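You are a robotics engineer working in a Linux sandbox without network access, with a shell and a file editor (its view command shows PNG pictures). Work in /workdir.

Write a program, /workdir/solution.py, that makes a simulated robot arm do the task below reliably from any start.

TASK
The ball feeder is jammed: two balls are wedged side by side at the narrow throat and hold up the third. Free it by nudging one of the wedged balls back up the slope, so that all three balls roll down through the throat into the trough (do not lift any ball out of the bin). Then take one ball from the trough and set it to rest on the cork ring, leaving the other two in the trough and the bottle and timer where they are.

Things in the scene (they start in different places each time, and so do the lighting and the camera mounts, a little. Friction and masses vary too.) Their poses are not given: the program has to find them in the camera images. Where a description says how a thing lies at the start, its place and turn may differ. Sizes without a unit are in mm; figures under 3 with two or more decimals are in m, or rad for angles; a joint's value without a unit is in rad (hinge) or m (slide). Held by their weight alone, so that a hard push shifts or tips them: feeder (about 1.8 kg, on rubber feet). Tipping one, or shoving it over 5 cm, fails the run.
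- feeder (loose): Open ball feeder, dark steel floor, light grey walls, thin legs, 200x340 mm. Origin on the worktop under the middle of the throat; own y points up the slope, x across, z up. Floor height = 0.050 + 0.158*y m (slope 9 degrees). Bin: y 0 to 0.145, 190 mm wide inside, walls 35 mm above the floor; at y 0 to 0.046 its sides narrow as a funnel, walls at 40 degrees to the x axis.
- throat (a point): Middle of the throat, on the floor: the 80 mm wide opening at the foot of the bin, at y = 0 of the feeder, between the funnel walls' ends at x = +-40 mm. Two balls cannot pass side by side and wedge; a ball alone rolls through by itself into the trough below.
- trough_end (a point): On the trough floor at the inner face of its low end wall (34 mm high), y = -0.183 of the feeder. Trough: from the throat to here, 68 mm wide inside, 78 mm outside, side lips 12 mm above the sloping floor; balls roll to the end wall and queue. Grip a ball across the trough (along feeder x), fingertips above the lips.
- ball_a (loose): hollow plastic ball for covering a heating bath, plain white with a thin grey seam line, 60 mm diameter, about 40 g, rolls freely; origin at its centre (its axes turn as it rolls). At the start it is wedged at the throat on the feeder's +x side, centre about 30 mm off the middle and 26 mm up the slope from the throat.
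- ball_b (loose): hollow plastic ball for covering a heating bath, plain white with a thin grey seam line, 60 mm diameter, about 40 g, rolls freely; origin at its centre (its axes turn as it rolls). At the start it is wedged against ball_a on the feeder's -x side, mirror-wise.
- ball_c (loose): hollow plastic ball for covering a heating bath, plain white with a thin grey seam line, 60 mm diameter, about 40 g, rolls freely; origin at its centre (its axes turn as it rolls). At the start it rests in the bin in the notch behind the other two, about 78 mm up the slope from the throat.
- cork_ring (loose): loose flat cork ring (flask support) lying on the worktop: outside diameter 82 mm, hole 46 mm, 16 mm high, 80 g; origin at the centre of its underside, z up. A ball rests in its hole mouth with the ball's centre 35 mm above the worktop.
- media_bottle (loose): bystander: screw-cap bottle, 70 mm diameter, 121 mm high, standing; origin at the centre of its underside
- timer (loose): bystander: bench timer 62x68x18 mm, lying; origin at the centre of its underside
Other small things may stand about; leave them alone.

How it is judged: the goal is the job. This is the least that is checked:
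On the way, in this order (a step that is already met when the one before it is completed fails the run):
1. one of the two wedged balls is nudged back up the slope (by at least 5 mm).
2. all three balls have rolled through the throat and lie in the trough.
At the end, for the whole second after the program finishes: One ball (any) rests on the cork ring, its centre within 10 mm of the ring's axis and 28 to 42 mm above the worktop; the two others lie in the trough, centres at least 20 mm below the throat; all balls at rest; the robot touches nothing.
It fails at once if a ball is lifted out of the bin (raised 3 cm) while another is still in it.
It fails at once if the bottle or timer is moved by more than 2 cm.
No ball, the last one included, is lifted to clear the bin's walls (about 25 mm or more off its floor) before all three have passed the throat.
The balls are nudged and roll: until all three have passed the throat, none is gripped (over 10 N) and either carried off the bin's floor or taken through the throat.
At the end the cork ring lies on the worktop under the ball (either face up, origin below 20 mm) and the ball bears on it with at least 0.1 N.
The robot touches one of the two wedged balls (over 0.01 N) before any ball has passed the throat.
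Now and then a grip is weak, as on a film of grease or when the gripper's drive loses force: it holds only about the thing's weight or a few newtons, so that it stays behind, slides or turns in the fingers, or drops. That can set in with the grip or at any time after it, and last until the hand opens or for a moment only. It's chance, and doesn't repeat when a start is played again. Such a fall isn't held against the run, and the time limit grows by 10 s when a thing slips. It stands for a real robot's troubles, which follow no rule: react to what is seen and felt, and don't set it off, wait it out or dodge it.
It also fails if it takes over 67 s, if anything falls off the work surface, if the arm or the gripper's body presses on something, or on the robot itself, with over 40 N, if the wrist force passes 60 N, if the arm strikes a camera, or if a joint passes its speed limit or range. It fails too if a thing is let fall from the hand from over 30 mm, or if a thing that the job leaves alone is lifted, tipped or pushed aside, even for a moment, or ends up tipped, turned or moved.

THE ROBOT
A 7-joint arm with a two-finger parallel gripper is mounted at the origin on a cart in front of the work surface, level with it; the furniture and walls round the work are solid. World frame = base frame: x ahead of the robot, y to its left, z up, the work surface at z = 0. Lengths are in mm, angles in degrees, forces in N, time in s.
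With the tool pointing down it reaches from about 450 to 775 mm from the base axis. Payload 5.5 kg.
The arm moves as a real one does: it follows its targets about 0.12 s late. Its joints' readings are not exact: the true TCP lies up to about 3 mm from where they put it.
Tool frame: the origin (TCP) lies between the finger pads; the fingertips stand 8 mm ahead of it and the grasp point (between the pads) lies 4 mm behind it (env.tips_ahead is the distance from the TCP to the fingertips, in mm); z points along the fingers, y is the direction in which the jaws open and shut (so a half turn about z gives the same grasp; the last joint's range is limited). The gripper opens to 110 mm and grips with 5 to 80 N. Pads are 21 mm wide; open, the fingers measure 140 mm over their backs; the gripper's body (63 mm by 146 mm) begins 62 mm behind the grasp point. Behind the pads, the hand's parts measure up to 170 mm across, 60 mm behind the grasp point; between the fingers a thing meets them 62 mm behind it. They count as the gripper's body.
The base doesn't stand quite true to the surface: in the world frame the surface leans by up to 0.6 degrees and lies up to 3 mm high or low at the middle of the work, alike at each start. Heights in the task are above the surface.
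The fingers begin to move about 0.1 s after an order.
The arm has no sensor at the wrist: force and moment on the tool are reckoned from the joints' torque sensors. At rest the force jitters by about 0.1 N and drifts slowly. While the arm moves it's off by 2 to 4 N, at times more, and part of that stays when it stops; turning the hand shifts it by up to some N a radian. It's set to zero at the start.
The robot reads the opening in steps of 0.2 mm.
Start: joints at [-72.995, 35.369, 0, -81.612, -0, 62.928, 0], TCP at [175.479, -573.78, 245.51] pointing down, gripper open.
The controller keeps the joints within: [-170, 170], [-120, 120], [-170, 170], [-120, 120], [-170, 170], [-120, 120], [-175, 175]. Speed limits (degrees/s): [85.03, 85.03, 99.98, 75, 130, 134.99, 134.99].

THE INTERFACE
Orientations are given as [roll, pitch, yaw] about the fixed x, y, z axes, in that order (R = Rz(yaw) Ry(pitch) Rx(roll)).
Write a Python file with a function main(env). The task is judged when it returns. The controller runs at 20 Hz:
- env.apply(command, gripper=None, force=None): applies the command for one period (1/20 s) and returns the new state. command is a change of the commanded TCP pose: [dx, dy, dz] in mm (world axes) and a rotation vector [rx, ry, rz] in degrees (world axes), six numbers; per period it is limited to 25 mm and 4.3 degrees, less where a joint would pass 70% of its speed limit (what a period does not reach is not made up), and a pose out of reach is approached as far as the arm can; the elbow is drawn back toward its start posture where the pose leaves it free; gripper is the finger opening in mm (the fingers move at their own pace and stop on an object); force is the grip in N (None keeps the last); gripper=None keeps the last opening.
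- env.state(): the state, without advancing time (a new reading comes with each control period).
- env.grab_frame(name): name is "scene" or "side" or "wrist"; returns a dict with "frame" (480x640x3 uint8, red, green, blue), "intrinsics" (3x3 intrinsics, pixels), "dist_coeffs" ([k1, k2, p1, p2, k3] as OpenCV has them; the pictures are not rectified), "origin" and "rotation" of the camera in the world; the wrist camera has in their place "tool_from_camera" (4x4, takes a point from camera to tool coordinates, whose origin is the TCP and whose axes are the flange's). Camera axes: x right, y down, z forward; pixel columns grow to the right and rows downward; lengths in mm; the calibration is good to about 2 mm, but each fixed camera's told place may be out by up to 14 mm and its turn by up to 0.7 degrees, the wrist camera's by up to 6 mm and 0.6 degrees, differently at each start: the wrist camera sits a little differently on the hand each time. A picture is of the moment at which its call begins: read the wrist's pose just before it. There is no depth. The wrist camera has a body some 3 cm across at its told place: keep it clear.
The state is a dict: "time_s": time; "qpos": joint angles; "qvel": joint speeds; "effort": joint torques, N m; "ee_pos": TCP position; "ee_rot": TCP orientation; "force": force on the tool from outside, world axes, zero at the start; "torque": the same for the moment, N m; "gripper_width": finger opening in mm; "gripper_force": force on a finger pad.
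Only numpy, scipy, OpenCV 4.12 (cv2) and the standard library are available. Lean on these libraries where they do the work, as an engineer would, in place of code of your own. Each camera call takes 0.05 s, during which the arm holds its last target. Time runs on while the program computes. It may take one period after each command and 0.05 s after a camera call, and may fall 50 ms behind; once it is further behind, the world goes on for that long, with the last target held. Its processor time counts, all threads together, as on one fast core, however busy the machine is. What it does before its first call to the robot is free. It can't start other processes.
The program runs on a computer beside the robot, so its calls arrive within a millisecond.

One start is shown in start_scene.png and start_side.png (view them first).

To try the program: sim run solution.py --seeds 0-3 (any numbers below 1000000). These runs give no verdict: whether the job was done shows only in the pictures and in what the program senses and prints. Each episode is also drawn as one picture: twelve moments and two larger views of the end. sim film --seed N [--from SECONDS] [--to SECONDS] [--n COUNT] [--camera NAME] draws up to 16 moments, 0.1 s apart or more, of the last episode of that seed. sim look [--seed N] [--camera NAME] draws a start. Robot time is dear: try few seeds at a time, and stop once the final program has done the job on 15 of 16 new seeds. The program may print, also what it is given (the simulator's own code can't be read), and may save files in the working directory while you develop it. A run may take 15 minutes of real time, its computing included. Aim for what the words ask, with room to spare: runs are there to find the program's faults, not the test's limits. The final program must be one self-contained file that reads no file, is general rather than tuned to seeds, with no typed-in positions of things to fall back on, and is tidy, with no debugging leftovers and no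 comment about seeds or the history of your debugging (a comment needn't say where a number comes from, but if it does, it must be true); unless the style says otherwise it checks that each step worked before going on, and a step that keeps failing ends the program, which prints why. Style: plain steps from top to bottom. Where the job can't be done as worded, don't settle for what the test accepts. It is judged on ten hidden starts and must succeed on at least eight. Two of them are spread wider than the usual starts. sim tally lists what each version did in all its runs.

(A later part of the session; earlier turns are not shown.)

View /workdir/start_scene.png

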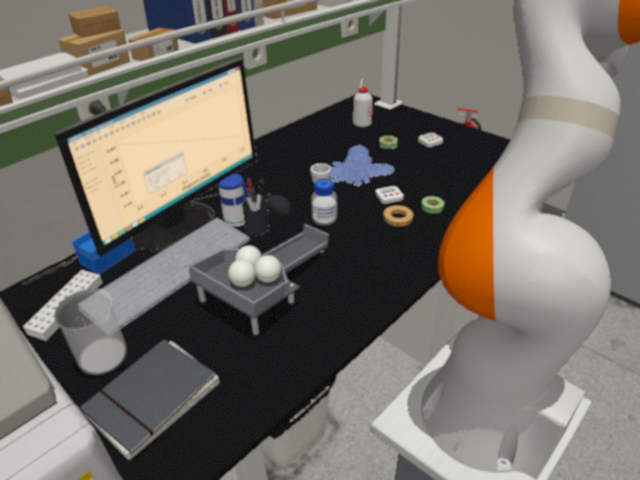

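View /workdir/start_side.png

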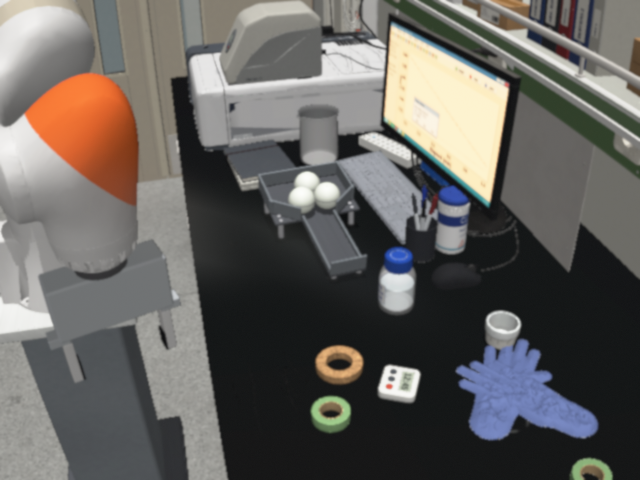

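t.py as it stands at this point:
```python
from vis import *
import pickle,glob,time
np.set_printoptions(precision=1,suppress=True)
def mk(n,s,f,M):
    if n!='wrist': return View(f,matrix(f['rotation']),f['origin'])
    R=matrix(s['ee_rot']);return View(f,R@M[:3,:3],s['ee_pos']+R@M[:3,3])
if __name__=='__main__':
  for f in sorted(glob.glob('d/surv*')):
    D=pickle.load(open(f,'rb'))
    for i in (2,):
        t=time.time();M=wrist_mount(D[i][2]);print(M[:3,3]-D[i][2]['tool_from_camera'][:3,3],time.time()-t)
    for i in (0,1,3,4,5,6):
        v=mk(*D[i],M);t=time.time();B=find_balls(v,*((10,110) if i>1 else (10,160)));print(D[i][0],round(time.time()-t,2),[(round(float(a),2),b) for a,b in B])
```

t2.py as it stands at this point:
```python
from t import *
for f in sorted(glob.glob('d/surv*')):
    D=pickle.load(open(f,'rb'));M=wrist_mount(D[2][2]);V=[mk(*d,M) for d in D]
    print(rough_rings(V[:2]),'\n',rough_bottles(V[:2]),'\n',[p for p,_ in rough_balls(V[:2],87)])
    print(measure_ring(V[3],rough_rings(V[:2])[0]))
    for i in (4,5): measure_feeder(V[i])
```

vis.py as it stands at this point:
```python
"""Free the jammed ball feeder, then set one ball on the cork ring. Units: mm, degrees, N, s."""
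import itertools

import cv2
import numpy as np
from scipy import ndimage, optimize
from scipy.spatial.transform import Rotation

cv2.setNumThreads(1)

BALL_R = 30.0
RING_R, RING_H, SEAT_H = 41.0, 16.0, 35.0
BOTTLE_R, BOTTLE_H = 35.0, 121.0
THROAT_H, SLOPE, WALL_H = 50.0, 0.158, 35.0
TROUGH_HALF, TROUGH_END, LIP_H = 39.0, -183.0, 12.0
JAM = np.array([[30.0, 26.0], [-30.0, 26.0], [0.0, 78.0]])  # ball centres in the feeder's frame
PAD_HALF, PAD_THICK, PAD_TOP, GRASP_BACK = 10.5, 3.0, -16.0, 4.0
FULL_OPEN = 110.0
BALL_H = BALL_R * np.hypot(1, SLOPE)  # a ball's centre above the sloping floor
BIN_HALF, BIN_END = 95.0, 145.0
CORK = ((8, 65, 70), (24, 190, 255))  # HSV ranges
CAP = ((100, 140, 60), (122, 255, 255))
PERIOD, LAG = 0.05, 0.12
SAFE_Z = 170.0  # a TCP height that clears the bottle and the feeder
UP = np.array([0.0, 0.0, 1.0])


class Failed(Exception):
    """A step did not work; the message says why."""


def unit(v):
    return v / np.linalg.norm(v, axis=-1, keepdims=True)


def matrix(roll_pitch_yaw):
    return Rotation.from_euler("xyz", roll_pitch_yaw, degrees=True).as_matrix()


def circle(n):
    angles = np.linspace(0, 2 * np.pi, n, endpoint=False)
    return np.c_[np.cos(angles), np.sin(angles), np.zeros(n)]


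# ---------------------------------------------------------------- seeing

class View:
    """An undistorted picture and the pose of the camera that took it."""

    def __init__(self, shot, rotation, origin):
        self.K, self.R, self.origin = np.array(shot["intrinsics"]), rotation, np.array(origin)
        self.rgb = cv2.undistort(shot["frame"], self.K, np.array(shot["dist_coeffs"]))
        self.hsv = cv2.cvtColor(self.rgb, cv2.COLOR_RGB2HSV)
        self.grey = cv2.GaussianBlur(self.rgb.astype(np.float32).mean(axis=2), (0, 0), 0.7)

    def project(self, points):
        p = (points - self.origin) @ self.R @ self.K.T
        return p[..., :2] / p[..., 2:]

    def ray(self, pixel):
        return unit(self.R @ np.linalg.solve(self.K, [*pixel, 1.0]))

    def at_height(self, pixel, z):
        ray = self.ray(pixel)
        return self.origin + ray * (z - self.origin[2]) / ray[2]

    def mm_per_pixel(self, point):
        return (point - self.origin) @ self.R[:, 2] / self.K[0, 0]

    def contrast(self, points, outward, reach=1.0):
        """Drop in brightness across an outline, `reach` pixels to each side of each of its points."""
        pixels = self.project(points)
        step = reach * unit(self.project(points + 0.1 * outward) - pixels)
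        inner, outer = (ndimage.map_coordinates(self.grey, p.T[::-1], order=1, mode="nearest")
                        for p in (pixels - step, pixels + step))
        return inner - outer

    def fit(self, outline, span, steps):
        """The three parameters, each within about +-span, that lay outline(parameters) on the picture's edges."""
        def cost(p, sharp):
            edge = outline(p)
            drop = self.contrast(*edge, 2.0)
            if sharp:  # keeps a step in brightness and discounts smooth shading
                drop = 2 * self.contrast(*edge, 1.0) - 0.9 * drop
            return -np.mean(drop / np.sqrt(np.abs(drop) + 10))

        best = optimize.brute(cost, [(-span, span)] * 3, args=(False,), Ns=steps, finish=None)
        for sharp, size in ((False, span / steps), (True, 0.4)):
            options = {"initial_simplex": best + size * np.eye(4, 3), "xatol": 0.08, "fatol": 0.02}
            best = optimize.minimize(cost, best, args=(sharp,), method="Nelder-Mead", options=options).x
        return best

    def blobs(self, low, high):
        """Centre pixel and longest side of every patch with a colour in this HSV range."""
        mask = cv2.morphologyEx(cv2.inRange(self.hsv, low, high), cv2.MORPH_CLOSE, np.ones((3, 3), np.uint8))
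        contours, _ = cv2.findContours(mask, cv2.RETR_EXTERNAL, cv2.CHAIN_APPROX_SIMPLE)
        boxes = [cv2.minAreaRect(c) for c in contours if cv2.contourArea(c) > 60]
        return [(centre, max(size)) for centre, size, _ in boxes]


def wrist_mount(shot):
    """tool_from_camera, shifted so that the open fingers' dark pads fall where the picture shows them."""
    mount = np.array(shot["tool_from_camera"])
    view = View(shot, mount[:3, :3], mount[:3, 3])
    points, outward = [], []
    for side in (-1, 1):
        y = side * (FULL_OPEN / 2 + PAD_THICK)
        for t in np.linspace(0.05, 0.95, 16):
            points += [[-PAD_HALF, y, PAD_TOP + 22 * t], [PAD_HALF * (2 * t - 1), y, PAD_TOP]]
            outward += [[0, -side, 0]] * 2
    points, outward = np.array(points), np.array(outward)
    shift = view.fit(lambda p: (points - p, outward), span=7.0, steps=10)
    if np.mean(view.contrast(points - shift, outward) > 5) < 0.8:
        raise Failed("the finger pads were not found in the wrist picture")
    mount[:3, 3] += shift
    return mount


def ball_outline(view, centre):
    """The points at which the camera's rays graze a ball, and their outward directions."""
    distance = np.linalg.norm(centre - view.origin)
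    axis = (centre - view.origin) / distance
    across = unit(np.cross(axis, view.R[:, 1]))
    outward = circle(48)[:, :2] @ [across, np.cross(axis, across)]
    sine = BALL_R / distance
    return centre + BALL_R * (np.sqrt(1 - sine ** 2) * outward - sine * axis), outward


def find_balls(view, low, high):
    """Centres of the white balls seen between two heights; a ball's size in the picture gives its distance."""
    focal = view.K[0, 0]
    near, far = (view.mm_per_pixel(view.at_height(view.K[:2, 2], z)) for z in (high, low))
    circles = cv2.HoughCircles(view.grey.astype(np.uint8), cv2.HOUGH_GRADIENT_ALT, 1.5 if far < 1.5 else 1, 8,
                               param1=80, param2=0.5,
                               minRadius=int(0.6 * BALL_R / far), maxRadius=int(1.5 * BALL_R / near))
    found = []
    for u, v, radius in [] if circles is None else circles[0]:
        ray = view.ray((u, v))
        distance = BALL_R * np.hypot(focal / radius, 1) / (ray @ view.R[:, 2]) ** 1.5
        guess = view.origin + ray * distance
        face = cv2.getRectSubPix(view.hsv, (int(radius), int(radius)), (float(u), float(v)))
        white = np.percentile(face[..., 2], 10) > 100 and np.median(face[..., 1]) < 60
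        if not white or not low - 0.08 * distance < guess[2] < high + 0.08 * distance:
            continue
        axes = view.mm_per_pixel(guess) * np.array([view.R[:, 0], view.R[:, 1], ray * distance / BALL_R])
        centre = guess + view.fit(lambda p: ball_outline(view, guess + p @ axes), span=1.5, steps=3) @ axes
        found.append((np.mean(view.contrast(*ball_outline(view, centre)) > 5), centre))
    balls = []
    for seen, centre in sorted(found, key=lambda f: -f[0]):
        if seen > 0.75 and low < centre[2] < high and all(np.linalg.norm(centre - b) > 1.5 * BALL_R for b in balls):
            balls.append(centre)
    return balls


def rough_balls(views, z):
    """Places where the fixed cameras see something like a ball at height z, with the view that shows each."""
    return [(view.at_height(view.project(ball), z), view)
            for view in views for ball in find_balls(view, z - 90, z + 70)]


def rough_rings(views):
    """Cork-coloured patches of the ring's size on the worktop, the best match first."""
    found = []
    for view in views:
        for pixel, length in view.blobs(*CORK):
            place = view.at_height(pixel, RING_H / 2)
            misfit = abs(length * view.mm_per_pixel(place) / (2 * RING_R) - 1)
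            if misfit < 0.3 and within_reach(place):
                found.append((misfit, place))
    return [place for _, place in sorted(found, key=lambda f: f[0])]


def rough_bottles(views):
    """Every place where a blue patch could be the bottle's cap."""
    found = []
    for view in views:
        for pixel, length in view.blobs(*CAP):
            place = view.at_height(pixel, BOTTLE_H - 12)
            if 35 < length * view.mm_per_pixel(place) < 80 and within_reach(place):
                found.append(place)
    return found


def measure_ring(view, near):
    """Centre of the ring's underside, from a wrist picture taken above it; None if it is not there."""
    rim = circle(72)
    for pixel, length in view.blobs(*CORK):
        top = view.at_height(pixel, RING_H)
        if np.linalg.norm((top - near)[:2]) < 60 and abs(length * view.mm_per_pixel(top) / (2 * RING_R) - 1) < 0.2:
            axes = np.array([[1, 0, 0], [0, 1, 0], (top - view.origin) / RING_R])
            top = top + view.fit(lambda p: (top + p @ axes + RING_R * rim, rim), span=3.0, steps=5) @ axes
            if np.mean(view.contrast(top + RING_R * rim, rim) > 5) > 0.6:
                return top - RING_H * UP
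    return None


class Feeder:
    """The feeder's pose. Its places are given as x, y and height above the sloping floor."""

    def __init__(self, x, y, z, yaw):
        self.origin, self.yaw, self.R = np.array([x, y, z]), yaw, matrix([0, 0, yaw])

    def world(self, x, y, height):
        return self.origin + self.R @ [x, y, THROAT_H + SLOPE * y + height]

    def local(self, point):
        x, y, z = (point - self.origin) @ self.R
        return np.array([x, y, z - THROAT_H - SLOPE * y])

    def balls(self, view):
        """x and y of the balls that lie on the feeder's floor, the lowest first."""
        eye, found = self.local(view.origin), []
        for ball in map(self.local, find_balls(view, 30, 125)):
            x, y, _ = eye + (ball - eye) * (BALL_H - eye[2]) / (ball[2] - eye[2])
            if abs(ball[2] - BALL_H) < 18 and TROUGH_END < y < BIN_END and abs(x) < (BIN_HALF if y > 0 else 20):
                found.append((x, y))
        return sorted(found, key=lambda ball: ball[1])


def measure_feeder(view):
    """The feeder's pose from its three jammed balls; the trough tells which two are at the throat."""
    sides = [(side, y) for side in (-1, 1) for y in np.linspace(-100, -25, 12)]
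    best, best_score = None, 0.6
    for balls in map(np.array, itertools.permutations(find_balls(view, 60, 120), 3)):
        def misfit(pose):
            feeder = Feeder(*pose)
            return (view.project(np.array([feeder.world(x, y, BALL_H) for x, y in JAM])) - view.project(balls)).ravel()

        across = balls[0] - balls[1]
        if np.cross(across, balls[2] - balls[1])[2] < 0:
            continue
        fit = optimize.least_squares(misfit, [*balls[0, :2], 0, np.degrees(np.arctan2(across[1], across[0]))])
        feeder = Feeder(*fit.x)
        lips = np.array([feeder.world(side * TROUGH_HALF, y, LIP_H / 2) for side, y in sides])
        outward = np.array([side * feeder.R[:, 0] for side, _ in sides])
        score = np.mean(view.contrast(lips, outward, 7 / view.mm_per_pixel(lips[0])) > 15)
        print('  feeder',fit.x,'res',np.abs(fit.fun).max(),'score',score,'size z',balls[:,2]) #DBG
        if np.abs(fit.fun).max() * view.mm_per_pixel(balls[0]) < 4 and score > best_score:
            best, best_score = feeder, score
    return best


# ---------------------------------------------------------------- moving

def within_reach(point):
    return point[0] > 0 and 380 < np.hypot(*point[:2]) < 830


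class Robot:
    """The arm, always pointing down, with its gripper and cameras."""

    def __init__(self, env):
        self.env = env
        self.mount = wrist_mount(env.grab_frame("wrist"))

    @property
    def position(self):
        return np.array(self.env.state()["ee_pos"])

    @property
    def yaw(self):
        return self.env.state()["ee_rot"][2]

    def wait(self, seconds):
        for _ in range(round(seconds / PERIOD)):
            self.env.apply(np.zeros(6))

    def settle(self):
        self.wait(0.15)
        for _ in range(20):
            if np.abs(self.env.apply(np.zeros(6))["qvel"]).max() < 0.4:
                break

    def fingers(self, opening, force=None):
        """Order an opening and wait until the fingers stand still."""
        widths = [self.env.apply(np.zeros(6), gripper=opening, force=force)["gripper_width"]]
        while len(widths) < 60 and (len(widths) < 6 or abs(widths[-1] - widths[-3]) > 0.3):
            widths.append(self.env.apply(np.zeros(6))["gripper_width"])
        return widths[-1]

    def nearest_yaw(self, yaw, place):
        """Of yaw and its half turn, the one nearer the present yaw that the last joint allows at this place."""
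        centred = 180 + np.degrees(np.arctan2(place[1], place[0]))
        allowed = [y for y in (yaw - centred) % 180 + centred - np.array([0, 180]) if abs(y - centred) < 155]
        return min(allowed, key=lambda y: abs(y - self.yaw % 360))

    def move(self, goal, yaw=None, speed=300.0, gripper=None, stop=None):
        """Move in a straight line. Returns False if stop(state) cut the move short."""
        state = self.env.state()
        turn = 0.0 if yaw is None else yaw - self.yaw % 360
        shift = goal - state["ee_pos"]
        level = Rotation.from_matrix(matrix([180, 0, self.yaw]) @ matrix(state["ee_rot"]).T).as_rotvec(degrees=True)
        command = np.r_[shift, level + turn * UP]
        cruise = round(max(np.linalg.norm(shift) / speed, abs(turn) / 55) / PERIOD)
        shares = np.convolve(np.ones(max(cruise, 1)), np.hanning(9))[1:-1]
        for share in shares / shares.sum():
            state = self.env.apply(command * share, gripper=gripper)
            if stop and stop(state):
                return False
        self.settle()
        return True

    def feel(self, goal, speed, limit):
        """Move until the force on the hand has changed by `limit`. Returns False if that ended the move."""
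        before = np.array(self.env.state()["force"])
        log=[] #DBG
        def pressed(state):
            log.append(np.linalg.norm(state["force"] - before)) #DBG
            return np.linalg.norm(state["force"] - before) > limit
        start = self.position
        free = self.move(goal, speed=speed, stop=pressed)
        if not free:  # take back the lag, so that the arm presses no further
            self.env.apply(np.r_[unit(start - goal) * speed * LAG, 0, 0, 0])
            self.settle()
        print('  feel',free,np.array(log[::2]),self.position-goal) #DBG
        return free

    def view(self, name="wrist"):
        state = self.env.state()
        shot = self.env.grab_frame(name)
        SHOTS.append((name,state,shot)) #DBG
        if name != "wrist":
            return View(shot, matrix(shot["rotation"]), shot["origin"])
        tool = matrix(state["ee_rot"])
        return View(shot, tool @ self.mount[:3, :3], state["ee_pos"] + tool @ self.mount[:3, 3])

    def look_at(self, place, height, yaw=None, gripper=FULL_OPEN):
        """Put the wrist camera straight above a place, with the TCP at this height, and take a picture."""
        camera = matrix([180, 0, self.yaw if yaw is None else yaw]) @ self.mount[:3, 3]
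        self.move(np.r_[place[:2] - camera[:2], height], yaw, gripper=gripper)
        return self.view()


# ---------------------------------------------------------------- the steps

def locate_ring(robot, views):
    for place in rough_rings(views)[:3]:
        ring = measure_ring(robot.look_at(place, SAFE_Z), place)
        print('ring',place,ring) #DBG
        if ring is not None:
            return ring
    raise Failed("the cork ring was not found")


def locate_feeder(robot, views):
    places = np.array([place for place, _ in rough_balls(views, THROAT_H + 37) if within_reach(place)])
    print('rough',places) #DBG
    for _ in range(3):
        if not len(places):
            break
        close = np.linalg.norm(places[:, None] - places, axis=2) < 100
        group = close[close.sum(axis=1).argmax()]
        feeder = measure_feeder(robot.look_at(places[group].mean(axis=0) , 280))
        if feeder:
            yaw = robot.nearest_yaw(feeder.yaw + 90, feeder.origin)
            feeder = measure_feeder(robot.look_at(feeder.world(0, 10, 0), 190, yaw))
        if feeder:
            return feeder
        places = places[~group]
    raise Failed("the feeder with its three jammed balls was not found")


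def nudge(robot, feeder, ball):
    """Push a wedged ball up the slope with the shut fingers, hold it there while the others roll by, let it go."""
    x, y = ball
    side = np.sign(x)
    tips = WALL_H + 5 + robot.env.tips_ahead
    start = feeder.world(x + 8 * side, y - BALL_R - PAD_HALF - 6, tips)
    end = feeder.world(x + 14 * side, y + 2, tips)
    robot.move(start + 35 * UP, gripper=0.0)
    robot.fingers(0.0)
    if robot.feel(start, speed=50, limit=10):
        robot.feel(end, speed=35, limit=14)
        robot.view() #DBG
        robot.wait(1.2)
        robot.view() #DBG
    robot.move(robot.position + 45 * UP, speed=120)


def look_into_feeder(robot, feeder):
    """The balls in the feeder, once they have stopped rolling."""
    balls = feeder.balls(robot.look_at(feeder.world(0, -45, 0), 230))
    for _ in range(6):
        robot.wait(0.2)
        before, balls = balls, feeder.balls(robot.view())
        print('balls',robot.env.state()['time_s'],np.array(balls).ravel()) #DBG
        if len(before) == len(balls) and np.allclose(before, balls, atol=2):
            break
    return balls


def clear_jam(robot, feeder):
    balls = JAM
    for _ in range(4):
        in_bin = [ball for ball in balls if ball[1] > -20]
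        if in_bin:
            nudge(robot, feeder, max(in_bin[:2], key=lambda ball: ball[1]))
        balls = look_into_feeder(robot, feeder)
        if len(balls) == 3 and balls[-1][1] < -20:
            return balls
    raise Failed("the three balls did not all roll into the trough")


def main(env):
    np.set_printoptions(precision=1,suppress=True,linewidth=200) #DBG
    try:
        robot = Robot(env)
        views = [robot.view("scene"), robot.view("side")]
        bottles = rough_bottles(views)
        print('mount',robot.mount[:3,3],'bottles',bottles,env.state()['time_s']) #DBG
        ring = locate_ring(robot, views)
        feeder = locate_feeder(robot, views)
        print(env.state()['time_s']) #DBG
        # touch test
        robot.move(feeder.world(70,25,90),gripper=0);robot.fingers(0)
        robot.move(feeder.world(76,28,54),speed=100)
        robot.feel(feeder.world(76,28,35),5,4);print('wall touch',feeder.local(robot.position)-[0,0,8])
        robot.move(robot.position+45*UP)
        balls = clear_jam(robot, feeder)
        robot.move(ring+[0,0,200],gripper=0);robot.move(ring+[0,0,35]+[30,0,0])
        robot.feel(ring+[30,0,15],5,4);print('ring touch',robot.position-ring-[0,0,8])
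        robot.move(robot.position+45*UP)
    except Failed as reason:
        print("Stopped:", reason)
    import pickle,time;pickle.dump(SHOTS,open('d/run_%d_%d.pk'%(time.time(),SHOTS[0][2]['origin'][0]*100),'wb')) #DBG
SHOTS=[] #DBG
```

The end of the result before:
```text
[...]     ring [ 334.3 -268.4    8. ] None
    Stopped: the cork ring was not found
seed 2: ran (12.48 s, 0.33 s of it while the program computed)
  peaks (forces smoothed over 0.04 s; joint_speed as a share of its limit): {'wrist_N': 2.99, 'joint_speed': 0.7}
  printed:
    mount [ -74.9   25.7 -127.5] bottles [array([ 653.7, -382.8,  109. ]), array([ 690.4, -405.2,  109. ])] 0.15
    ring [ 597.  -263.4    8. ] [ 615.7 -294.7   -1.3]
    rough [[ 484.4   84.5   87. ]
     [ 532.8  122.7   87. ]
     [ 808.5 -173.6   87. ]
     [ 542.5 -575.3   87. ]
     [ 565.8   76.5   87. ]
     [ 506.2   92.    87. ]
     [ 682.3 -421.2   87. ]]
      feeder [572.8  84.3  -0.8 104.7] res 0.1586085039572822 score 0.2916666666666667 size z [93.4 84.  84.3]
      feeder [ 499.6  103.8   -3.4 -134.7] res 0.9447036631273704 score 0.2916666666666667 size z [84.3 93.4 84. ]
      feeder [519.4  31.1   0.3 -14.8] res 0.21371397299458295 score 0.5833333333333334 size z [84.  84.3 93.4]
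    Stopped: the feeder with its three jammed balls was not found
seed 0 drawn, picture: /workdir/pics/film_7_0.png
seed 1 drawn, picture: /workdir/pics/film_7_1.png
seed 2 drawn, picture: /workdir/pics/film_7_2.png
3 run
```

```bash
cd /workdir; cat > show.py <<'E'
import pickle,sys,cv2,numpy as np
I=[]
for f in sys.argv[1:]:
    f,*sel=f.split(':')
    D=pickle.load(open(f,'rb'))
    for i in (eval(f'range(len(D))[slice({sel[0]})]') if sel else range(2,len(D))):
        n,s,fr=D[i];im=fr['frame'][...,::-1].copy();cv2.putText(im,f"{f[-9:-3]} {i} t={s['time_s']:.1f}",(5,470),0,.7,(0,255,255),2);I.append(cv2.resize(im,(480,360),interpolation=cv2.INTER_AREA))
while len(I)%4:I.append(I[0]*0)
cv2.imwrite('m.png',np.vstack([np.hstack(I[i:i+4]) for i in range(0,len(I),4)]))
E
ls -la d; python3 show.py $(ls -S d/run* | sed '1s/$/:2,11/')
```

View /workdir/m.png

```text
total 52280
drwxr-xr-x 2 agent agent     4096 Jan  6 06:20 .
drwxr-xr-x 4 agent agent     4096 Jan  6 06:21 ..
-rw-r--r-- 1 agent agent  3690308 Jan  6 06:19 run_1799216392_-13871.pk
-rw-r--r-- 1 agent agent  5535354 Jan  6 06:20 run_1799216408_-16556.pk
-rw-r--r-- 1 agent agent 16605630 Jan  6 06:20 run_1799216441_-15833.pk
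-rw-r--r-- 1 agent agent  2766731 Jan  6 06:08 start_1799215712147.pk
-rw-r--r-- 1 agent agent  8302823 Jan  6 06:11 surv_1799215870812.pk
-rw-r--r-- 1 agent agent  8302823 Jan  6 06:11 surv_1799215873287.pk
-rw-r--r-- 1 agent agent  8302823 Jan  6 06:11 surv_1799215873526.pk
```

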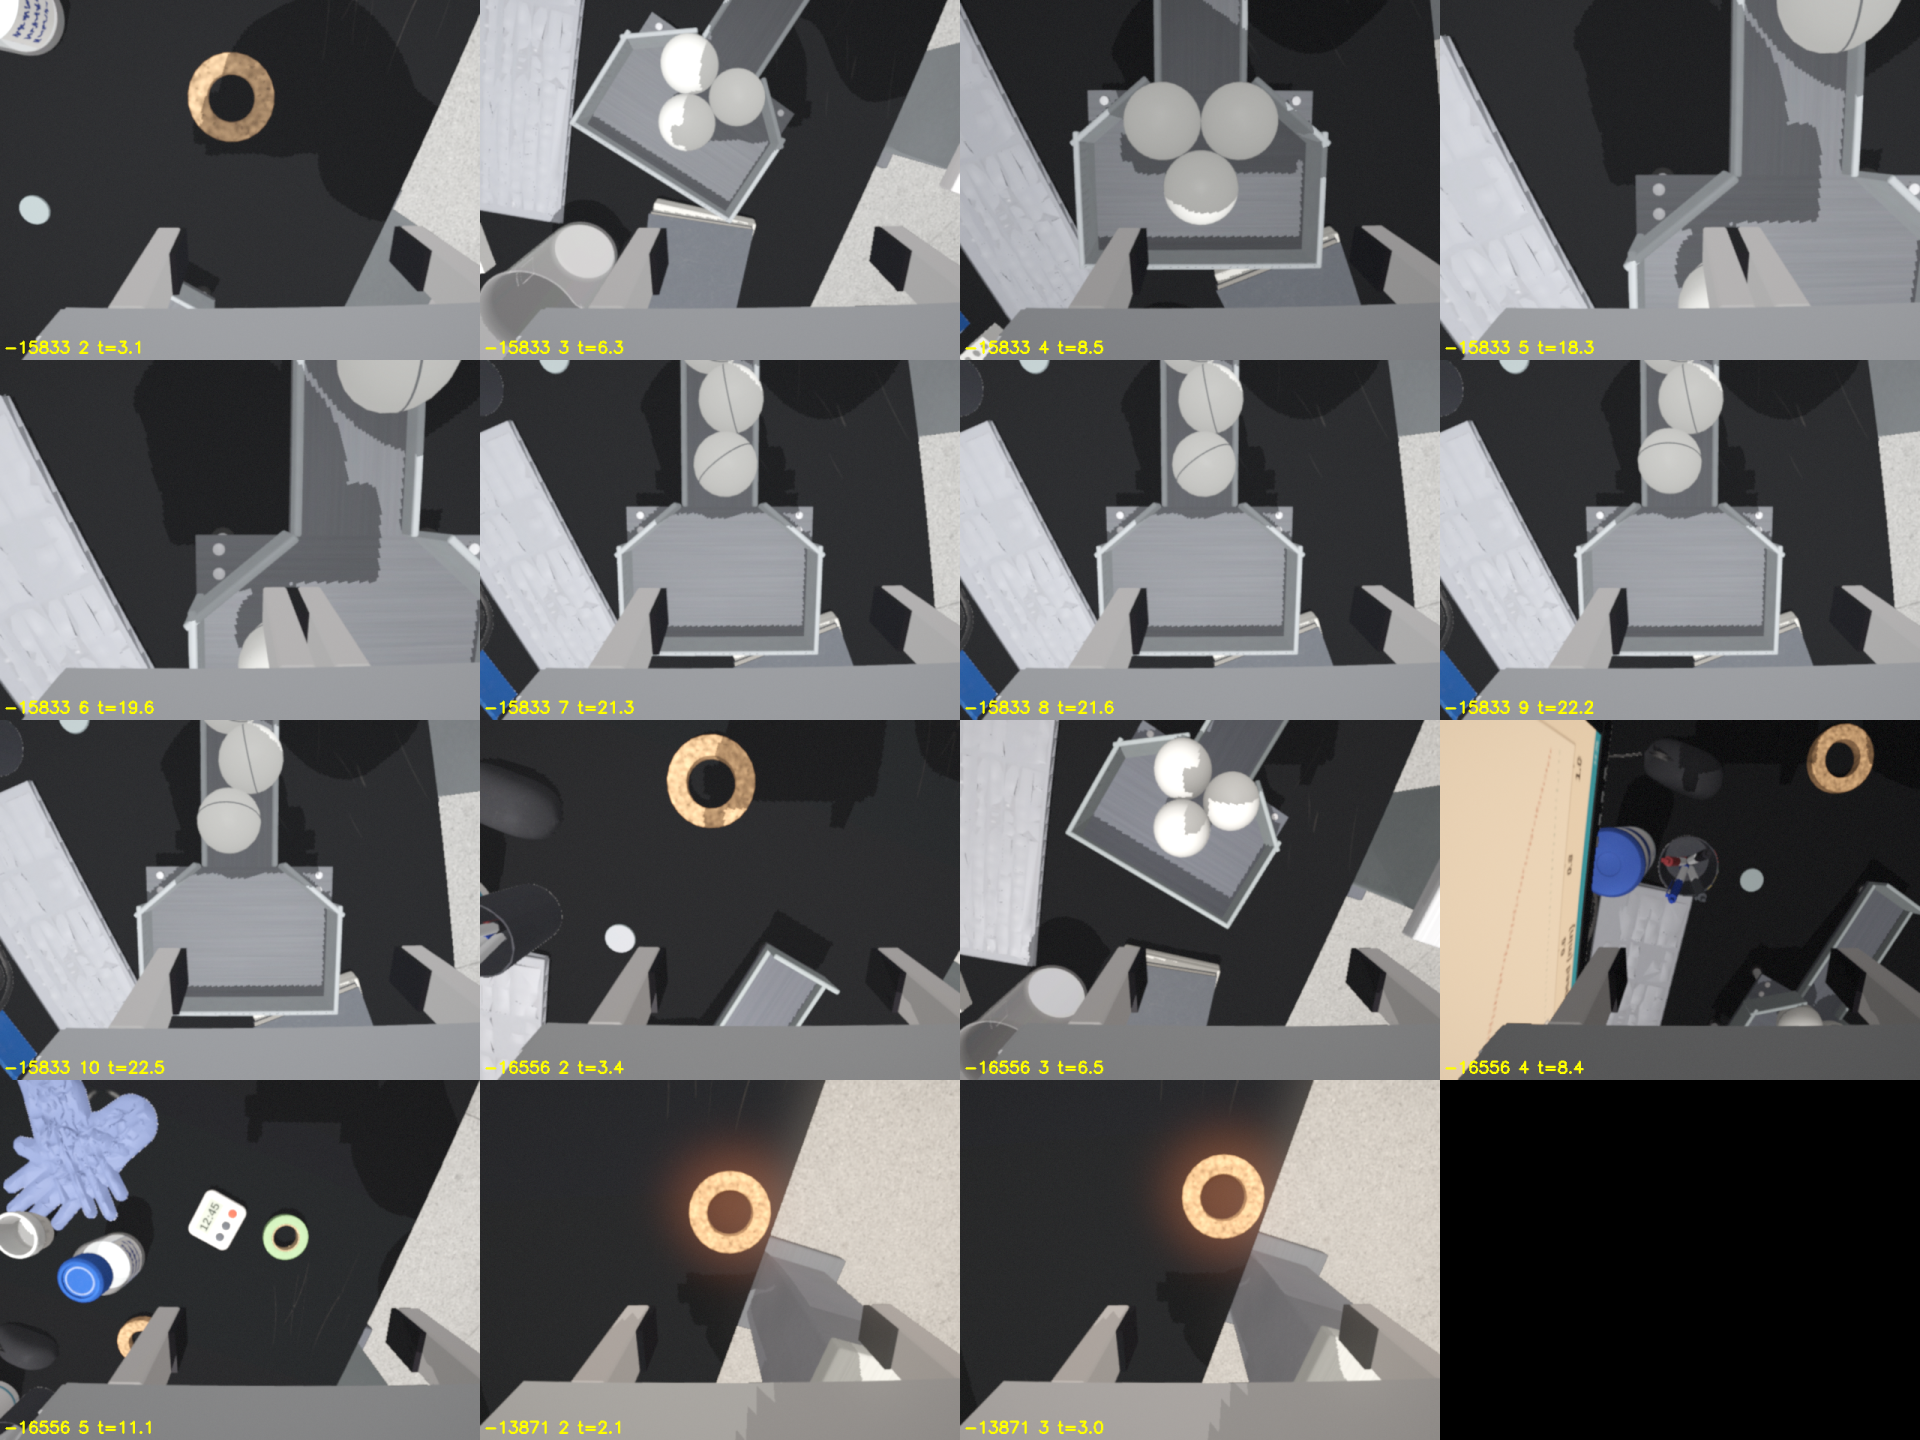

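```bash
cd /workdir; cat > t2.py <<'E'
from t import *
D=pickle.load(open(glob.glob('d/run*15833.pk')[0],'rb'));M=wrist_mount(D[2][2])
for i in range(7,len(D)):
    v=mk(*D[i],M)
    g=v.grey.astype('u1')
    for dp,p1,p2 in ((1.5,80,.5),(1,60,.4)):
      c=cv2.HoughCircles(g,cv2.HOUGH_GRADIENT_ALT,dp,8,param1=p1,param2=p2,minRadius=25,maxRadius=70)[0]
      print(i,dp,len(c),[x for x in c if x[1]<170 and 280<x[0]<360])
    print('   ',[(b,np.mean(v.contrast(*ball_outline(v,b))>5).round(2)) for b in find_balls(v,30,125)])
for f in glob.glob('d/run*')+glob.glob('d/surv*'):
    D=pickle.load(open(f,'rb'));M=wrist_mount(D[2][2]);v=mk(*D[2 if 'run' in f else 3],M)
    c=cv2.HoughCircles(v.grey.astype('u1'),cv2.HOUGH_GRADIENT_ALT,1.5,8,param1=80,param2=.5,minRadius=35,maxRadius=70)[0]
    for u,w,r in c[:3]:
        p=(np.array([u,w])+.78*r*circle(32)[:,:2]).astype(int).clip(0,[639,479]);print(u,w,r,np.percentile(v.hsv[p[:,1],p[:,0]],[10,50,90],axis=0).T.ravel())
    print()
E
python3 t2.py
```

```text
7 1.5 6 [array([321. ,  66. ,  59.5], dtype=float32), array([337.5,  49.5,  45.2], dtype=float32), array([327., 138.,  44.], dtype=float32)]
7 1 16 [array([329. , 141. ,  43.6], dtype=float32), array([311. , 145. ,  63.4], dtype=float32), array([338. ,  49. ,  47.8], dtype=float32), array([339. , 150. ,  56.4], dtype=float32), array([339. , 150. ,  30.6], dtype=float32)]
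    [(array([520.8,  60.5,  77.3]), np.float64(1.0)), (array([498.9,   5.7,  66.7]), np.float64(0.83))]
8 1.5 4 [array([322.5, 138. ,  43.9], dtype=float32), array([336. ,  49.5,  45.6], dtype=float32)]
8 1 12 [array([323. , 137. ,  45.4], dtype=float32), array([337. , 161. ,  47.3], dtype=float32), array([336. ,  49. ,  45.9], dtype=float32)]
    [(array([522. ,  60. ,  76.6]), np.float64(1.0)), (array([498.8,   5.7,  66.4]), np.float64(0.83))]
9 1.5 13 [array([306. , 135. ,  43.4], dtype=float32), array([312. , 153. ,  49.8], dtype=float32), array([328.5,  48. ,  52.8], dtype=float32), array([328.5,  48. ,  41.9], dtype=float32)]
9 1 16 [array([305. , 135. ,  43.5], dtype=float32), array([330.,  51.,  45.], dtype=float32), array([340. ,  49. ,  48.3], dtype=float32)]
    [(array([534. ,  53.4,  76.8]), np.float64(0.96)), (array([498.9,   5.6,  66.3]), np.float64(0.85))]
10 1.5 7 [array([313.5,  51. ,  60.5], dtype=float32), array([304.5, 132. ,  43.6], dtype=float32), array([333. ,  49.5,  44.9], dtype=float32)]
10 1 16 [array([333. ,  50. ,  45.5], dtype=float32), array([305. , 132. ,  43.6], dtype=float32), array([294. , 148. ,  58.8], dtype=float32)]
    [(array([534.6,  52.9,  76.7]), np.float64(0.96)), (array([498.8,   5.7,  66.6]), np.float64(0.83))]
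11 1.5 8 [array([304.5, 132. ,  43.6], dtype=float32), array([328.5,  48. ,  52.8], dtype=float32), array([328.5,  48. ,  42.1], dtype=float32)]
11 1 22 [array([304. , 166. ,  61.2], dtype=float32), array([305. , 132. ,  43.8], dtype=float32), array([334. ,  52. ,  44.3], dtype=float32)]
    [(array([534.6,  52.9,  76.7]), np.float64(0.98)), (array([498.8,   5.6,  66.7]), np.float64(0.83))]
12 1.5 11 [array([334.5,  52.5,  45.8], dtype=float32), array([306. , 133.5,  43.6], dtype=float32)]
12 1 25 [array([306. , 133. ,  43.6], dtype=float32), array([328. ,  47. ,  52.5], dtype=float32), array([328. ,  47. ,  41.5], dtype=float32)]
    [(array([534.6,  52.9,  76.7]), np.float64(0.96)), (array([498.8,   5.6,  66.6]), np.float64(0.83))]
13 1.5 5 [array([306. , 133.5,  43.5], dtype=float32), array([336. ,  51. ,  46.1], dtype=float32)]
13 1 18 [array([331. ,  49. ,  45.8], dtype=float32), array([305. , 133. ,  43.5], dtype=float32)]
    [(array([534.6,  53. ,  76.7]), np.float64(0.96)), (array([498.7,   5.5,  66.5]), np.float64(0.83))]
14 1.5 4 [array([306. , 133.5,  43.5], dtype=float32)]
14 1 21 [array([313. , 148. ,  61.3], dtype=float32), array([306. , 133. ,  43.6], dtype=float32), array([328. ,  47. ,  52.9], dtype=float32), array([291. , 143. ,  33.2], dtype=float32), array([328.,  47.,  42.], dtype=float32)]
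    [(array([534.6,  53. ,  76.6]), np.float64(1.0))]
15 1.5 7 [array([331.5,  49.5,  45.4], dtype=float32), array([306. , 135. ,  43.5], dtype=float32)]
15 1 20 [array([332. ,  49. ,  45.7], dtype=float32), array([306., 136.,  43.], dtype=float32)]
    [(array([534.6,  53. ,  76.6]), np.float64(0.98)), (array([498.7,   5.5,  66.4]), np.float64(0.85))]
16 1.5 8 [array([307.5, 159. ,  54. ], dtype=float32), array([306. , 135. ,  43.5], dtype=float32), array([328.5,  48. ,  42. ], dtype=float32)]
16 1 17 [array([306. , 135. ,  43.7], dtype=float32), array([304. ,  70. ,  39.9], dtype=float32), array([343. ,  51. ,  50.2], dtype=float32), array([329. ,  48. ,  42.2], dtype=float32)]
    [(array([534.6,  53. ,  76.5]), np.float64(0.98))]
17 1.5 8 [array([304.5, 133.5,  43.4], dtype=float32), array([328.5,  48. ,  42. ], dtype=float32)]
17 1 18 [array([305. , 134. ,  43.6], dtype=float32), array([328. ,  48. ,  53.1], dtype=float32), array([327. , 157. ,  57.3], dtype=float32), array([328.,  48.,  42.], dtype=float32)]
    [(array([534.5,  53. ,  76.8]), np.float64(0.96))]
309.0 79.5 61.66352 [ 15.   16.   18.9  81.   94.5 107.  171.1 235.5 255. ]
402.0 361.5 50.37009 [ 90.5 112.5 117.    7.1  14.   16.9 112.1 158.5 198.6]
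280.5 354.0 60.10456 [ 91.5 120.  150.    6.2  11.5  30.5  29.   38.   47. ]

336.0 175.5 55.29151 [ 16.   18.   20.9  79.2  90.5 100.  246.3 255.  255. ]
276.0 351.0 58.44282 [  0.   90.  148.5   0.   11.5  17.9  30.1  41.   43.9]
415.5 360.0 47.76332 [135.  150.  150.    2.2   5.    7.  107.1 110.  112.9]

307.5 126.0 59.113724 [ 15.   15.   17.   81.   95.   96.9 151.6 170.5 249.9]

522.0 162.0 41.46323 [ 16.   17.   20.   82.2  92.   99.  248.3 255.  255. ]
156.0 172.5 39.625412 [  0.   63.5 110.    0.    9.5 167.9 207.3 247.  255. ]
99.0 367.5 41.965366 [  0.   10.5 137.7   5.    6.   16.7  62.7 189.  215.9]

252.0 145.5 43.110806 [ 16.   17.   19.   81.   90.   92.  246.2 253.  255. ]
162.0 369.0 40.402653 [  6.   97.5 120.    5.1   9.   12.   45.1 156.  223. ]

148.5 118.5 56.787132 [  0.  109.  120.    0.   17.5 172.   48.  186.5 255. ]
118.5 129.0 40.52896 [109.  109.  111.   37.9 171.  180.  154.2 221.  238. ]
372.0 154.5 41.63781 [ 15.   15.5  17.   82.   94.5  96.9 156.1 174.5 247.4]
```

```bash
cd /workdir; python3 - <<'E'
s=open('vis.py').read()
a=s.index('def ball_outline');b=s.index('def rough_rings')
s=s[:a]+'''def ball_outline(view, centres, n=48):
    """The points at which the camera's rays graze a ball (or each of several), and their outward directions."""
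    centres = centres[..., None, :]
    distance = np.linalg.norm(centres - view.origin, axis=-1, keepdims=True)
    axis = (centres - view.origin) / distance
    across = unit(np.cross(axis, view.R[:, 1]))
    outward = circle(n)[:, :1] * across + circle(n)[:, 1:2] * np.cross(axis, across)
    sine = BALL_R / distance
    return centres + BALL_R * (np.sqrt(1 - sine ** 2) * outward - sine * axis), outward


def spot_balls(view, plane_point, normal=UP):
    """White round things of a ball's size with their centres on a plane, the most ball-like first."""
    typical = BALL_R / view.mm_per_pixel(view.on_plane(view.K[:2, 2], plane_point, normal))
    white = cv2.inRange(view.hsv, *WHITE)
    depth = cv2.distanceTransform(cv2.medianBlur(white, 5), cv2.DIST_L2, 3)
    stride = max(round(typical / 14), 1)
    v, u = stride * np.argwhere(depth[::stride, ::stride] > 0.5 * typical).T
    centres = view.on_plane(np.c_[u, v], plane_point, normal)
    radii = BALL_R / view.mm_per_pixel(centres)
    centres = centres[within_reach(centres) & (depth[v, u] > 0.6 * radii) & (depth[v, u] < 1.8 * radii)]
    if not len(centres):
        return []
    scores = np.tanh(view.contrast(*ball_outline(view, centres, 24), max(typical / 16, 1.5)) / 25).mean(axis=1)
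    spots = []
    while len(spots) < 8 and scores.max() > 0.55:
        spots.append(centres[scores.argmax()])
        SC.append(scores.max()) #DBG
        scores[np.linalg.norm(centres - spots[-1], axis=1) < 1.5 * BALL_R] = 0
    return spots
SC=[] #DBG


def measure_balls(view, plane_point, normal=UP):
    """Centres of the balls that a wrist picture shows on a plane; their size must agree with the plane's distance."""
    balls = []
    for spot in spot_balls(view, plane_point, normal):
        axes = view.mm_per_pixel(spot) * np.array([view.R[:, 0], view.R[:, 1], (spot - view.origin) / BALL_R])
        centre = spot + view.fit(lambda p: ball_outline(view, spot + p @ axes), span=1.5, steps=3) @ axes
        seen = np.mean(view.contrast(*ball_outline(view, centre), 1.5) > 5)
        SC.append((seen,(centre - plane_point) @ normal)) #DBG
        if seen > 0.75 and abs((centre - plane_point) @ normal) < 16:
            balls.append(view.on_plane(view.project(centre), plane_point, normal))
    return balls


'''+s[b:]
a=s.index('    def ray(');b=s.index('    def mm_per_pixel')
s=s[:a]+'''    def on_plane(self, pixels, point, normal=UP):
        """Where the rays through these pixels meet a plane."""
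        rays = np.insert(np.array(pixels, float), 2, 1.0, axis=-1) @ (self.R @ np.linalg.inv(self.K)).T
        return self.origin + rays * ((point - self.origin) @ normal / (rays @ normal))[..., None]

'''+s[b:]
s=s.replace('p.T[::-1], order','[p[..., 1], p[..., 0]], order')
s=s.replace('view.at_height(pixel, RING_H / 2)','view.on_plane(pixel, RING_H / 2 * UP)').replace('view.at_height(pixel, BOTTLE_H - 12)','view.on_plane(pixel, (BOTTLE_H - 12) * UP)').replace('view.at_height(pixel, RING_H)','view.on_plane(pixel, RING_H * UP)')
s=s.replace('''def within_reach(point):
    return point[0] > 0 and 380 < np.hypot(*point[:2]) < 830
''','''def within_reach(points):
    radius = np.hypot(points[..., 0], points[..., 1])
    return (points[..., 0] > 0) & (radius > 330) & (radius < 830)
''')
s=s.replace('CORK = ((8, 65, 70), (24, 190, 255))  # HSV ranges','WHITE = ((0, 0, 125), (180, 60, 255))  # HSV ranges\nCORK = ((12, 60, 90), (24, 190, 255))')
a=s.index('        eye, found =');b=s.index('def measure_feeder')
s=s[:a]+'''        balls = map(self.local, measure_balls(view, self.world(0, 0, BALL_H), unit(self.R @ [0, -SLOPE, 1])))
        inside = [(x, y) for x, y, _ in balls if TROUGH_END < y < BIN_END and abs(x) < (BIN_HALF if y > 0 else 20)]
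        return sorted(inside, key=lambda ball: ball[1])


'''+s[b:]
s=s.replace('find_balls(view, 60, 120)','measure_balls(view, JAM_Z * UP)').replace('BIN_HALF, BIN_END =','JAM_Z = THROAT_H + SLOPE * JAM[:, 1].mean() + BALL_H\nBIN_HALF, BIN_END =',1)
open('vis.py','w').write(s)
E
cat > t2.py <<'E'
from t import *
import vis
def sc(): r=[np.round(x,2).tolist() for x in vis.SC];vis.SC.clear();return r
for f in sorted(glob.glob('d/run*')+glob.glob('d/surv*')):
    D=pickle.load(open(f,'rb'));M=wrist_mount(D[2][2]);V=[mk(*d,M) for d in D];print(f)
    for v in V[:2]:
        t=time.time();print(' fixed',[b[:2] for b in spot_balls(v,87*UP)],sc(),round(time.time()-t,2))
    R=rough_rings(V[:2]);print(' ring',R,measure_ring(V[2 if 'run' in f else 3],R[0]))
    for i,v in list(enumerate(V))[3:]:
        t=time.time()
        if i<7: B=measure_balls(v,87*UP)
        else: B=Feeder(537.4,100.1,2.7,-16.7).balls(v)
        print(' ',i,np.array(B).ravel(),sc(),round(time.time()-t,2))
E
python3 t2.py
```

```text
d/run_1799216392_-13871.pk
 fixed [array([ 583.6, -310.4]), array([763. , -28.4]), array([586.3, 178.9]), array([564.1, 120.2]), array([ 625.2, -202.4]), array([593.5, 452. ]), array([684.5,  44.9]), array([621. , 141.5])] [0.9399999976158142, 0.8899999856948853, 0.800000011920929, 0.7799999713897705, 0.7599999904632568, 0.6000000238418579, 0.5699999928474426, 0.5699999928474426] 0.22
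 fixed [array([ 789.3, -217.7]), array([ 652.3, -357.3]), array([626.8, 118.6]), array([579.1, 175. ]), array([565.9, 102.8])] [0.8999999761581421, 0.7300000190734863, 0.699999988079071, 0.6899999976158142, 0.6399999856948853] 0.16
 ring [array([ 334.3, -289.3,    8. ]), array([ 333.3, -266.9,    8. ])] [ 333.1 -278.9   -1.5]
  3 [] [] 0.03
d/run_1799216408_-16556.pk
 fixed [array([ 475.4, -380.5]), array([ 720.7, -309.2]), array([743.6, -15.7]), array([481.3,  81.6]), array([ 602.8, -324.6]), array([534.7, 125.9]), array([574.8, 461.6]), array([708.2, 391.2])] [0.949999988079071, 0.8500000238418579, 0.8399999737739563, 0.8299999833106995, 0.8100000023841858, 0.7400000095367432, 0.6100000143051147, 0.6000000238418579] 0.18
 fixed [array([ 805.9, -177.8]), array([567.4,  79.5]), array([505.5,  95.7]), array([ 658.7, -469.4]), array([554., 152.]), array([711.5, 215.2]), array([ 548.6, -563.1])] [0.8999999761581421, 0.8600000143051147, 0.8299999833106995, 0.7400000095367432, 0.6899999976158142, 0.6100000143051147, 0.5799999833106995] 0.13
 ring [array([ 598.1, -266. ,    8. ]), array([ 626.7, -272.3,    8. ])] [ 615.8 -295.    -0.8]
  3 [539.9 106.3  87.  497.1  63.8  87. ] [0.949999988079071, 0.800000011920929, 0.75, 0.699999988079071, [0.96, 7.03], [0.92, -2.06], [0.75, 10.04], [0.73, 3.12]] 0.42
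  4 [] [] 0.02
  5 [] [0.6100000143051147, [0.69, -14.06]] 0.17
d/run_1799216441_-15833.pk
 fixed [array([ 572.4, -357.2]), array([502.7, 127.4]), array([560. , 166.3]), array([746.6, -41.5]), array([ 636.1, -256.9]), array([581.7, 441.4])] [0.8299999833106995, 0.8199999928474426, 0.7400000095367432, 0.6899999976158142, 0.6700000166893005, 0.5600000023841858] 0.11
 fixed [array([ 780.4, -206.9]), array([565.6, 118.2]), array([506.4, 142. ]), array([556.3, 195.8]), array([ 649.5, -385.4]), array([690.3, 171.9])] [0.8799999952316284, 0.8500000238418579, 0.8399999737739563, 0.6899999976158142, 0.6100000143051147, 0.5699999928474426] 0.09
 ring [array([ 475. , -287.6,    8. ]), array([ 482.6, -283.3,    8. ])] [ 492.6 -285.8   -0.2]
  3 [561.2 176.1  87.  516.7 134.6  87.  574.4 117.2  87. ] [0.8799999952316284, 0.8700000047683716, 0.8199999928474426, 0.6000000238418579, [0.9, 8.56], [0.96, 0.48], [0.9, -0.74], [0.71, 18.07]] 0.45
  4 [516.  133.6  87.  560.5 177.   87.  573.9 116.1  87. ] [0.9100000262260437, 0.8999999761581421, 0.8899999856948853, [0.96, 0.71], [1.0, 8.7], [0.96, 0.89]] 0.23
  5 [] [] 0.03
  6 [] [] 0.04
  7 [  -9.8 -101.5   -4.5  -42.7] [0.9300000071525574, 0.7300000190734863, [1.0, 0.76], [0.83, -0.27]] 0.2
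  8 [  -9.8 -101.3   -3.2  -42.8] [0.9200000166893005, 0.7400000095367432, [1.0, 0.35], [0.83, -0.76]] 0.19
  9 [  -9.7 -101.5   10.2  -45.7] [0.9399999976158142, 0.7400000095367432, [1.0, 0.83], [0.85, -0.64]] 0.21
  10 [  -9.8 -101.5   10.9  -46. ] [0.9399999976158142, 0.75, [1.0, 0.93], [0.83, -0.52]] 0.18
  11 [  -9.8 -101.6   10.9  -46. ] [0.9399999976158142, 0.7400000095367432, [1.0, 0.73], [0.83, -0.46]] 0.23
  12 [  -9.8 -101.5   10.9  -46. ] [0.9399999976158142, 0.75, [1.0, 0.7], [0.83, -0.32]] 0.17
  13 [  -9.8 -101.6   10.9  -46. ] [0.9399999976158142, 0.75, [1.0, 0.72], [0.83, -0.79]] 0.17
  14 [  -9.9 -101.5   10.9  -46. ] [0.9399999976158142, 0.7400000095367432, [1.0, 0.87], [0.83, -0.4]] 0.16
  15 [  -9.9 -101.6   10.9  -46. ] [0.9399999976158142, 0.75, [1.0, 0.99], [0.83, -0.31]] 0.23
  16 [  -9.9 -101.6   10.8  -46. ] [0.9399999976158142, 0.75, [1.0, 0.82], [0.83, -0.53]] 0.23
  17 [  -9.8 -101.6   10.9  -46. ] [0.9399999976158142, 0.75, [1.0, 0.81], [0.83, -0.69]] 0.21
d/surv_1799215870812.pk
 fixed [array([ 572.4, -357.2]), array([502.7, 127.4]), array([560. , 166.3]), array([746.6, -41.5]), array([ 638.2, -255.2]), array([581.7, 441.4])] [0.8299999833106995, 0.8199999928474426, 0.75, 0.6899999976158142, 0.6700000166893005, 0.5600000023841858] 0.12
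 fixed [array([ 780.4, -206.9]), array([566.8, 123.3]), array([506.4, 142. ]), array([554. , 196.5]), array([ 649.5, -385.4]), array([690.3, 171.9])] [0.8799999952316284, 0.8500000238418579, 0.8399999737739563, 0.6899999976158142, 0.6100000143051147, 0.5699999928474426] 0.11
 ring [array([ 475. , -287.6,    8. ]), array([ 482.6, -283.3,    8. ])] [ 494.2 -285.2    1.3]
  3 [] [] 0.11
  4 [561.4 179.6  87.  575.3 117.8  87.  517.9 135.   87. ] [0.8700000047683716, 0.8500000238418579, 0.800000011920929, [0.88, 5.9], [0.94, -0.33], [0.92, -2.27]] 0.36
  5 [573.8 117.   87.  516.2 134.4  87.  559.5 181.1  87. ] [0.9200000166893005, 0.8799999952316284, 0.8700000047683716, [0.96, 0.38], [0.96, -0.15], [0.94, 4.08]] 0.29
  6 [573.8 117.   87.  516.3 134.2  87. ] [0.9200000166893005, 0.7799999713897705, 0.6200000047683716, [0.96, 0.65], [0.81, 0.23], [0.69, -0.12]] 0.29
  7 [] [0.9300000071525574, 0.8600000143051147, 0.7400000095367432, 0.6600000262260437, 0.5899999737739563, 0.5899999737739563, [0.85, 80.41], [1.0, -94.49], [1.0, -131.83], [1.0, 161.23], [0.69, -38.25], [1.0, 167.17]] 0.54
  8 [] [0.8500000238418579, 0.6700000166893005, 0.6600000262260437, 0.5699999928474426, 0.5699999928474426, 0.5600000023841858, 0.5600000023841858, [0.96, 61.33], [0.75, -3.69], [0.77, -56.31], [0.65, -17.92], [0.67, -129.23], [0.83, -157.48], [1.0, -616.87]] 0.5
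d/surv_1799215873287.pk
 fixed [array([ 475.4, -380.5]), array([ 720.7, -309.2]), array([748.9, -16.7]), array([481.3,  81.6]), array([ 602.8, -324.6]), array([534.7, 125.9]), array([577. , 460.5]), array([708.2, 391.2])] [0.949999988079071, 0.8500000238418579, 0.8299999833106995, 0.8299999833106995, 0.8100000023841858, 0.7400000095367432, 0.6000000238418579, 0.6000000238418579] 0.17
 fixed [array([ 805.9, -177.8]), array([567.4,  79.5]), array([505.5,  95.7]), array([ 658.7, -469.4]), array([554., 152.]), array([711.5, 215.2]), array([ 548.6, -563.1])] [0.8999999761581421, 0.8600000143051147, 0.8299999833106995, 0.7400000095367432, 0.6899999976158142, 0.6100000143051147, 0.5799999833106995] 0.15
 ring [array([ 626.7, -272.3,    8. ]), array([ 597. , -263.4,    8. ])] [ 615.  -294.8    0.7]
  3 [] [0.5600000023841858, [0.62, 3.16]] 0.17
  4 [539.1 109.4  87.  555.5  49.7  87.  497.2  65.2  87. ] [0.9200000166893005, 0.8799999952316284, 0.7799999713897705, [0.92, 3.66], [0.98, -4.2], [0.9, -5.92]] 0.33
  5 [539.  108.8  87.  555.8  49.5  87.  497.5  64.8  87. ] [0.9599999785423279, 0.9399999976158142, 0.8199999928474426, [0.94, 7.24], [1.0, -1.66], [0.92, -1.45]] 0.31
  6 [539.  108.8  87.  497.4  64.8  87.  555.7  49.5  87. ] [0.9700000286102295, 0.8399999737739563, 0.8199999928474426, [0.98, 7.52], [0.92, -1.34], [0.98, -1.41]] 0.29
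  7 [] [0.9300000071525574, 0.7400000095367432, 0.7400000095367432, 0.6800000071525574, 0.6600000262260437, 0.6499999761581421, 0.5799999833106995, [0.96, -22.96], [0.96, 161.72], [0.85, -28.88], [1.0, -280.43], [1.0, -398.03], [0.71, -19.37], [0.85, -61.48]] 0.68
  8 [] [0.7400000095367432, 0.6499999761581421, 0.6000000238418579, 0.6000000238418579, 0.5799999833106995, 0.5600000023841858, [0.98, 64.47], [0.94, 74.69], [0.69, -290.4], [0.94, 167.98], [0.85, -46.95], [1.0, -236.19]] 0.68
d/surv_1799215873526.pk
 fixed [array([ 583.6, -310.4]), array([763. , -28.4]), array([586.3, 178.9]), array([564.1, 120.2]), array([ 625.2, -202.4]), array([593.5, 452. ]), array([684.5,  44.9]), array([621. , 141.5])] [0.9399999976158142, 0.8899999856948853, 0.800000011920929, 0.7799999713897705, 0.75, 0.6000000238418579, 0.5699999928474426, 0.5699999928474426] 0.16
 fixed [array([ 789.3, -217.7]), array([ 652.3, -357.3]), array([626.8, 118.6]), array([579.1, 175. ]), array([565.9, 102.8])] [0.8999999761581421, 0.7300000190734863, 0.699999988079071, 0.6899999976158142, 0.6399999856948853] 0.2
 ring [array([ 334.3, -289.3,    8. ]), array([ 333.3, -266.9,    8. ])] [ 331.9 -276.9   -4.6]
  3 [] [] 0.1
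  4 [580.6 181.4  87.  564.5 120.3  87.  623.2 135.9  87. ] [0.8500000238418579, 0.8100000023841858, 0.7900000214576721, [0.94, 2.17], [0.98, -4.21], [0.94, -6.27]] 0.43
  5 [580.  183.   87.  563.7 119.4  87.  622.  135.3  87. ] [0.8399999737739563, 0.8299999833106995, 0.7699999809265137, [0.92, 3.46], [1.0, -0.95], [0.85, -0.17]] 0.33
  6 [580.6 182.9  87.  622.1 135.2  87.  563.7 119.4  87. ] [0.8399999737739563, 0.8399999737739563, 0.8299999833106995, [1.0, 2.71], [0.94, -1.06], [1.0, -1.0]] 0.29
  7 [17.8 30.5] [0.8999999761581421, 0.7699999809265137, 0.6600000262260437, 0.6499999761581421, 0.6100000143051147, [0.96, -13.4], [0.9, -10.94], [1.0, 154.41], [0.73, -5.77], [1.0, 154.89]] 0.61
  8 [] [0.8700000047683716, 0.7799999713897705, 0.699999988079071, 0.6399999856948853, 0.6399999856948853, [0.98, 43.19], [1.0, -208.92], [1.0, -277.76], [0.83, 126.28], [0.73, -168.69]] 0.63
```

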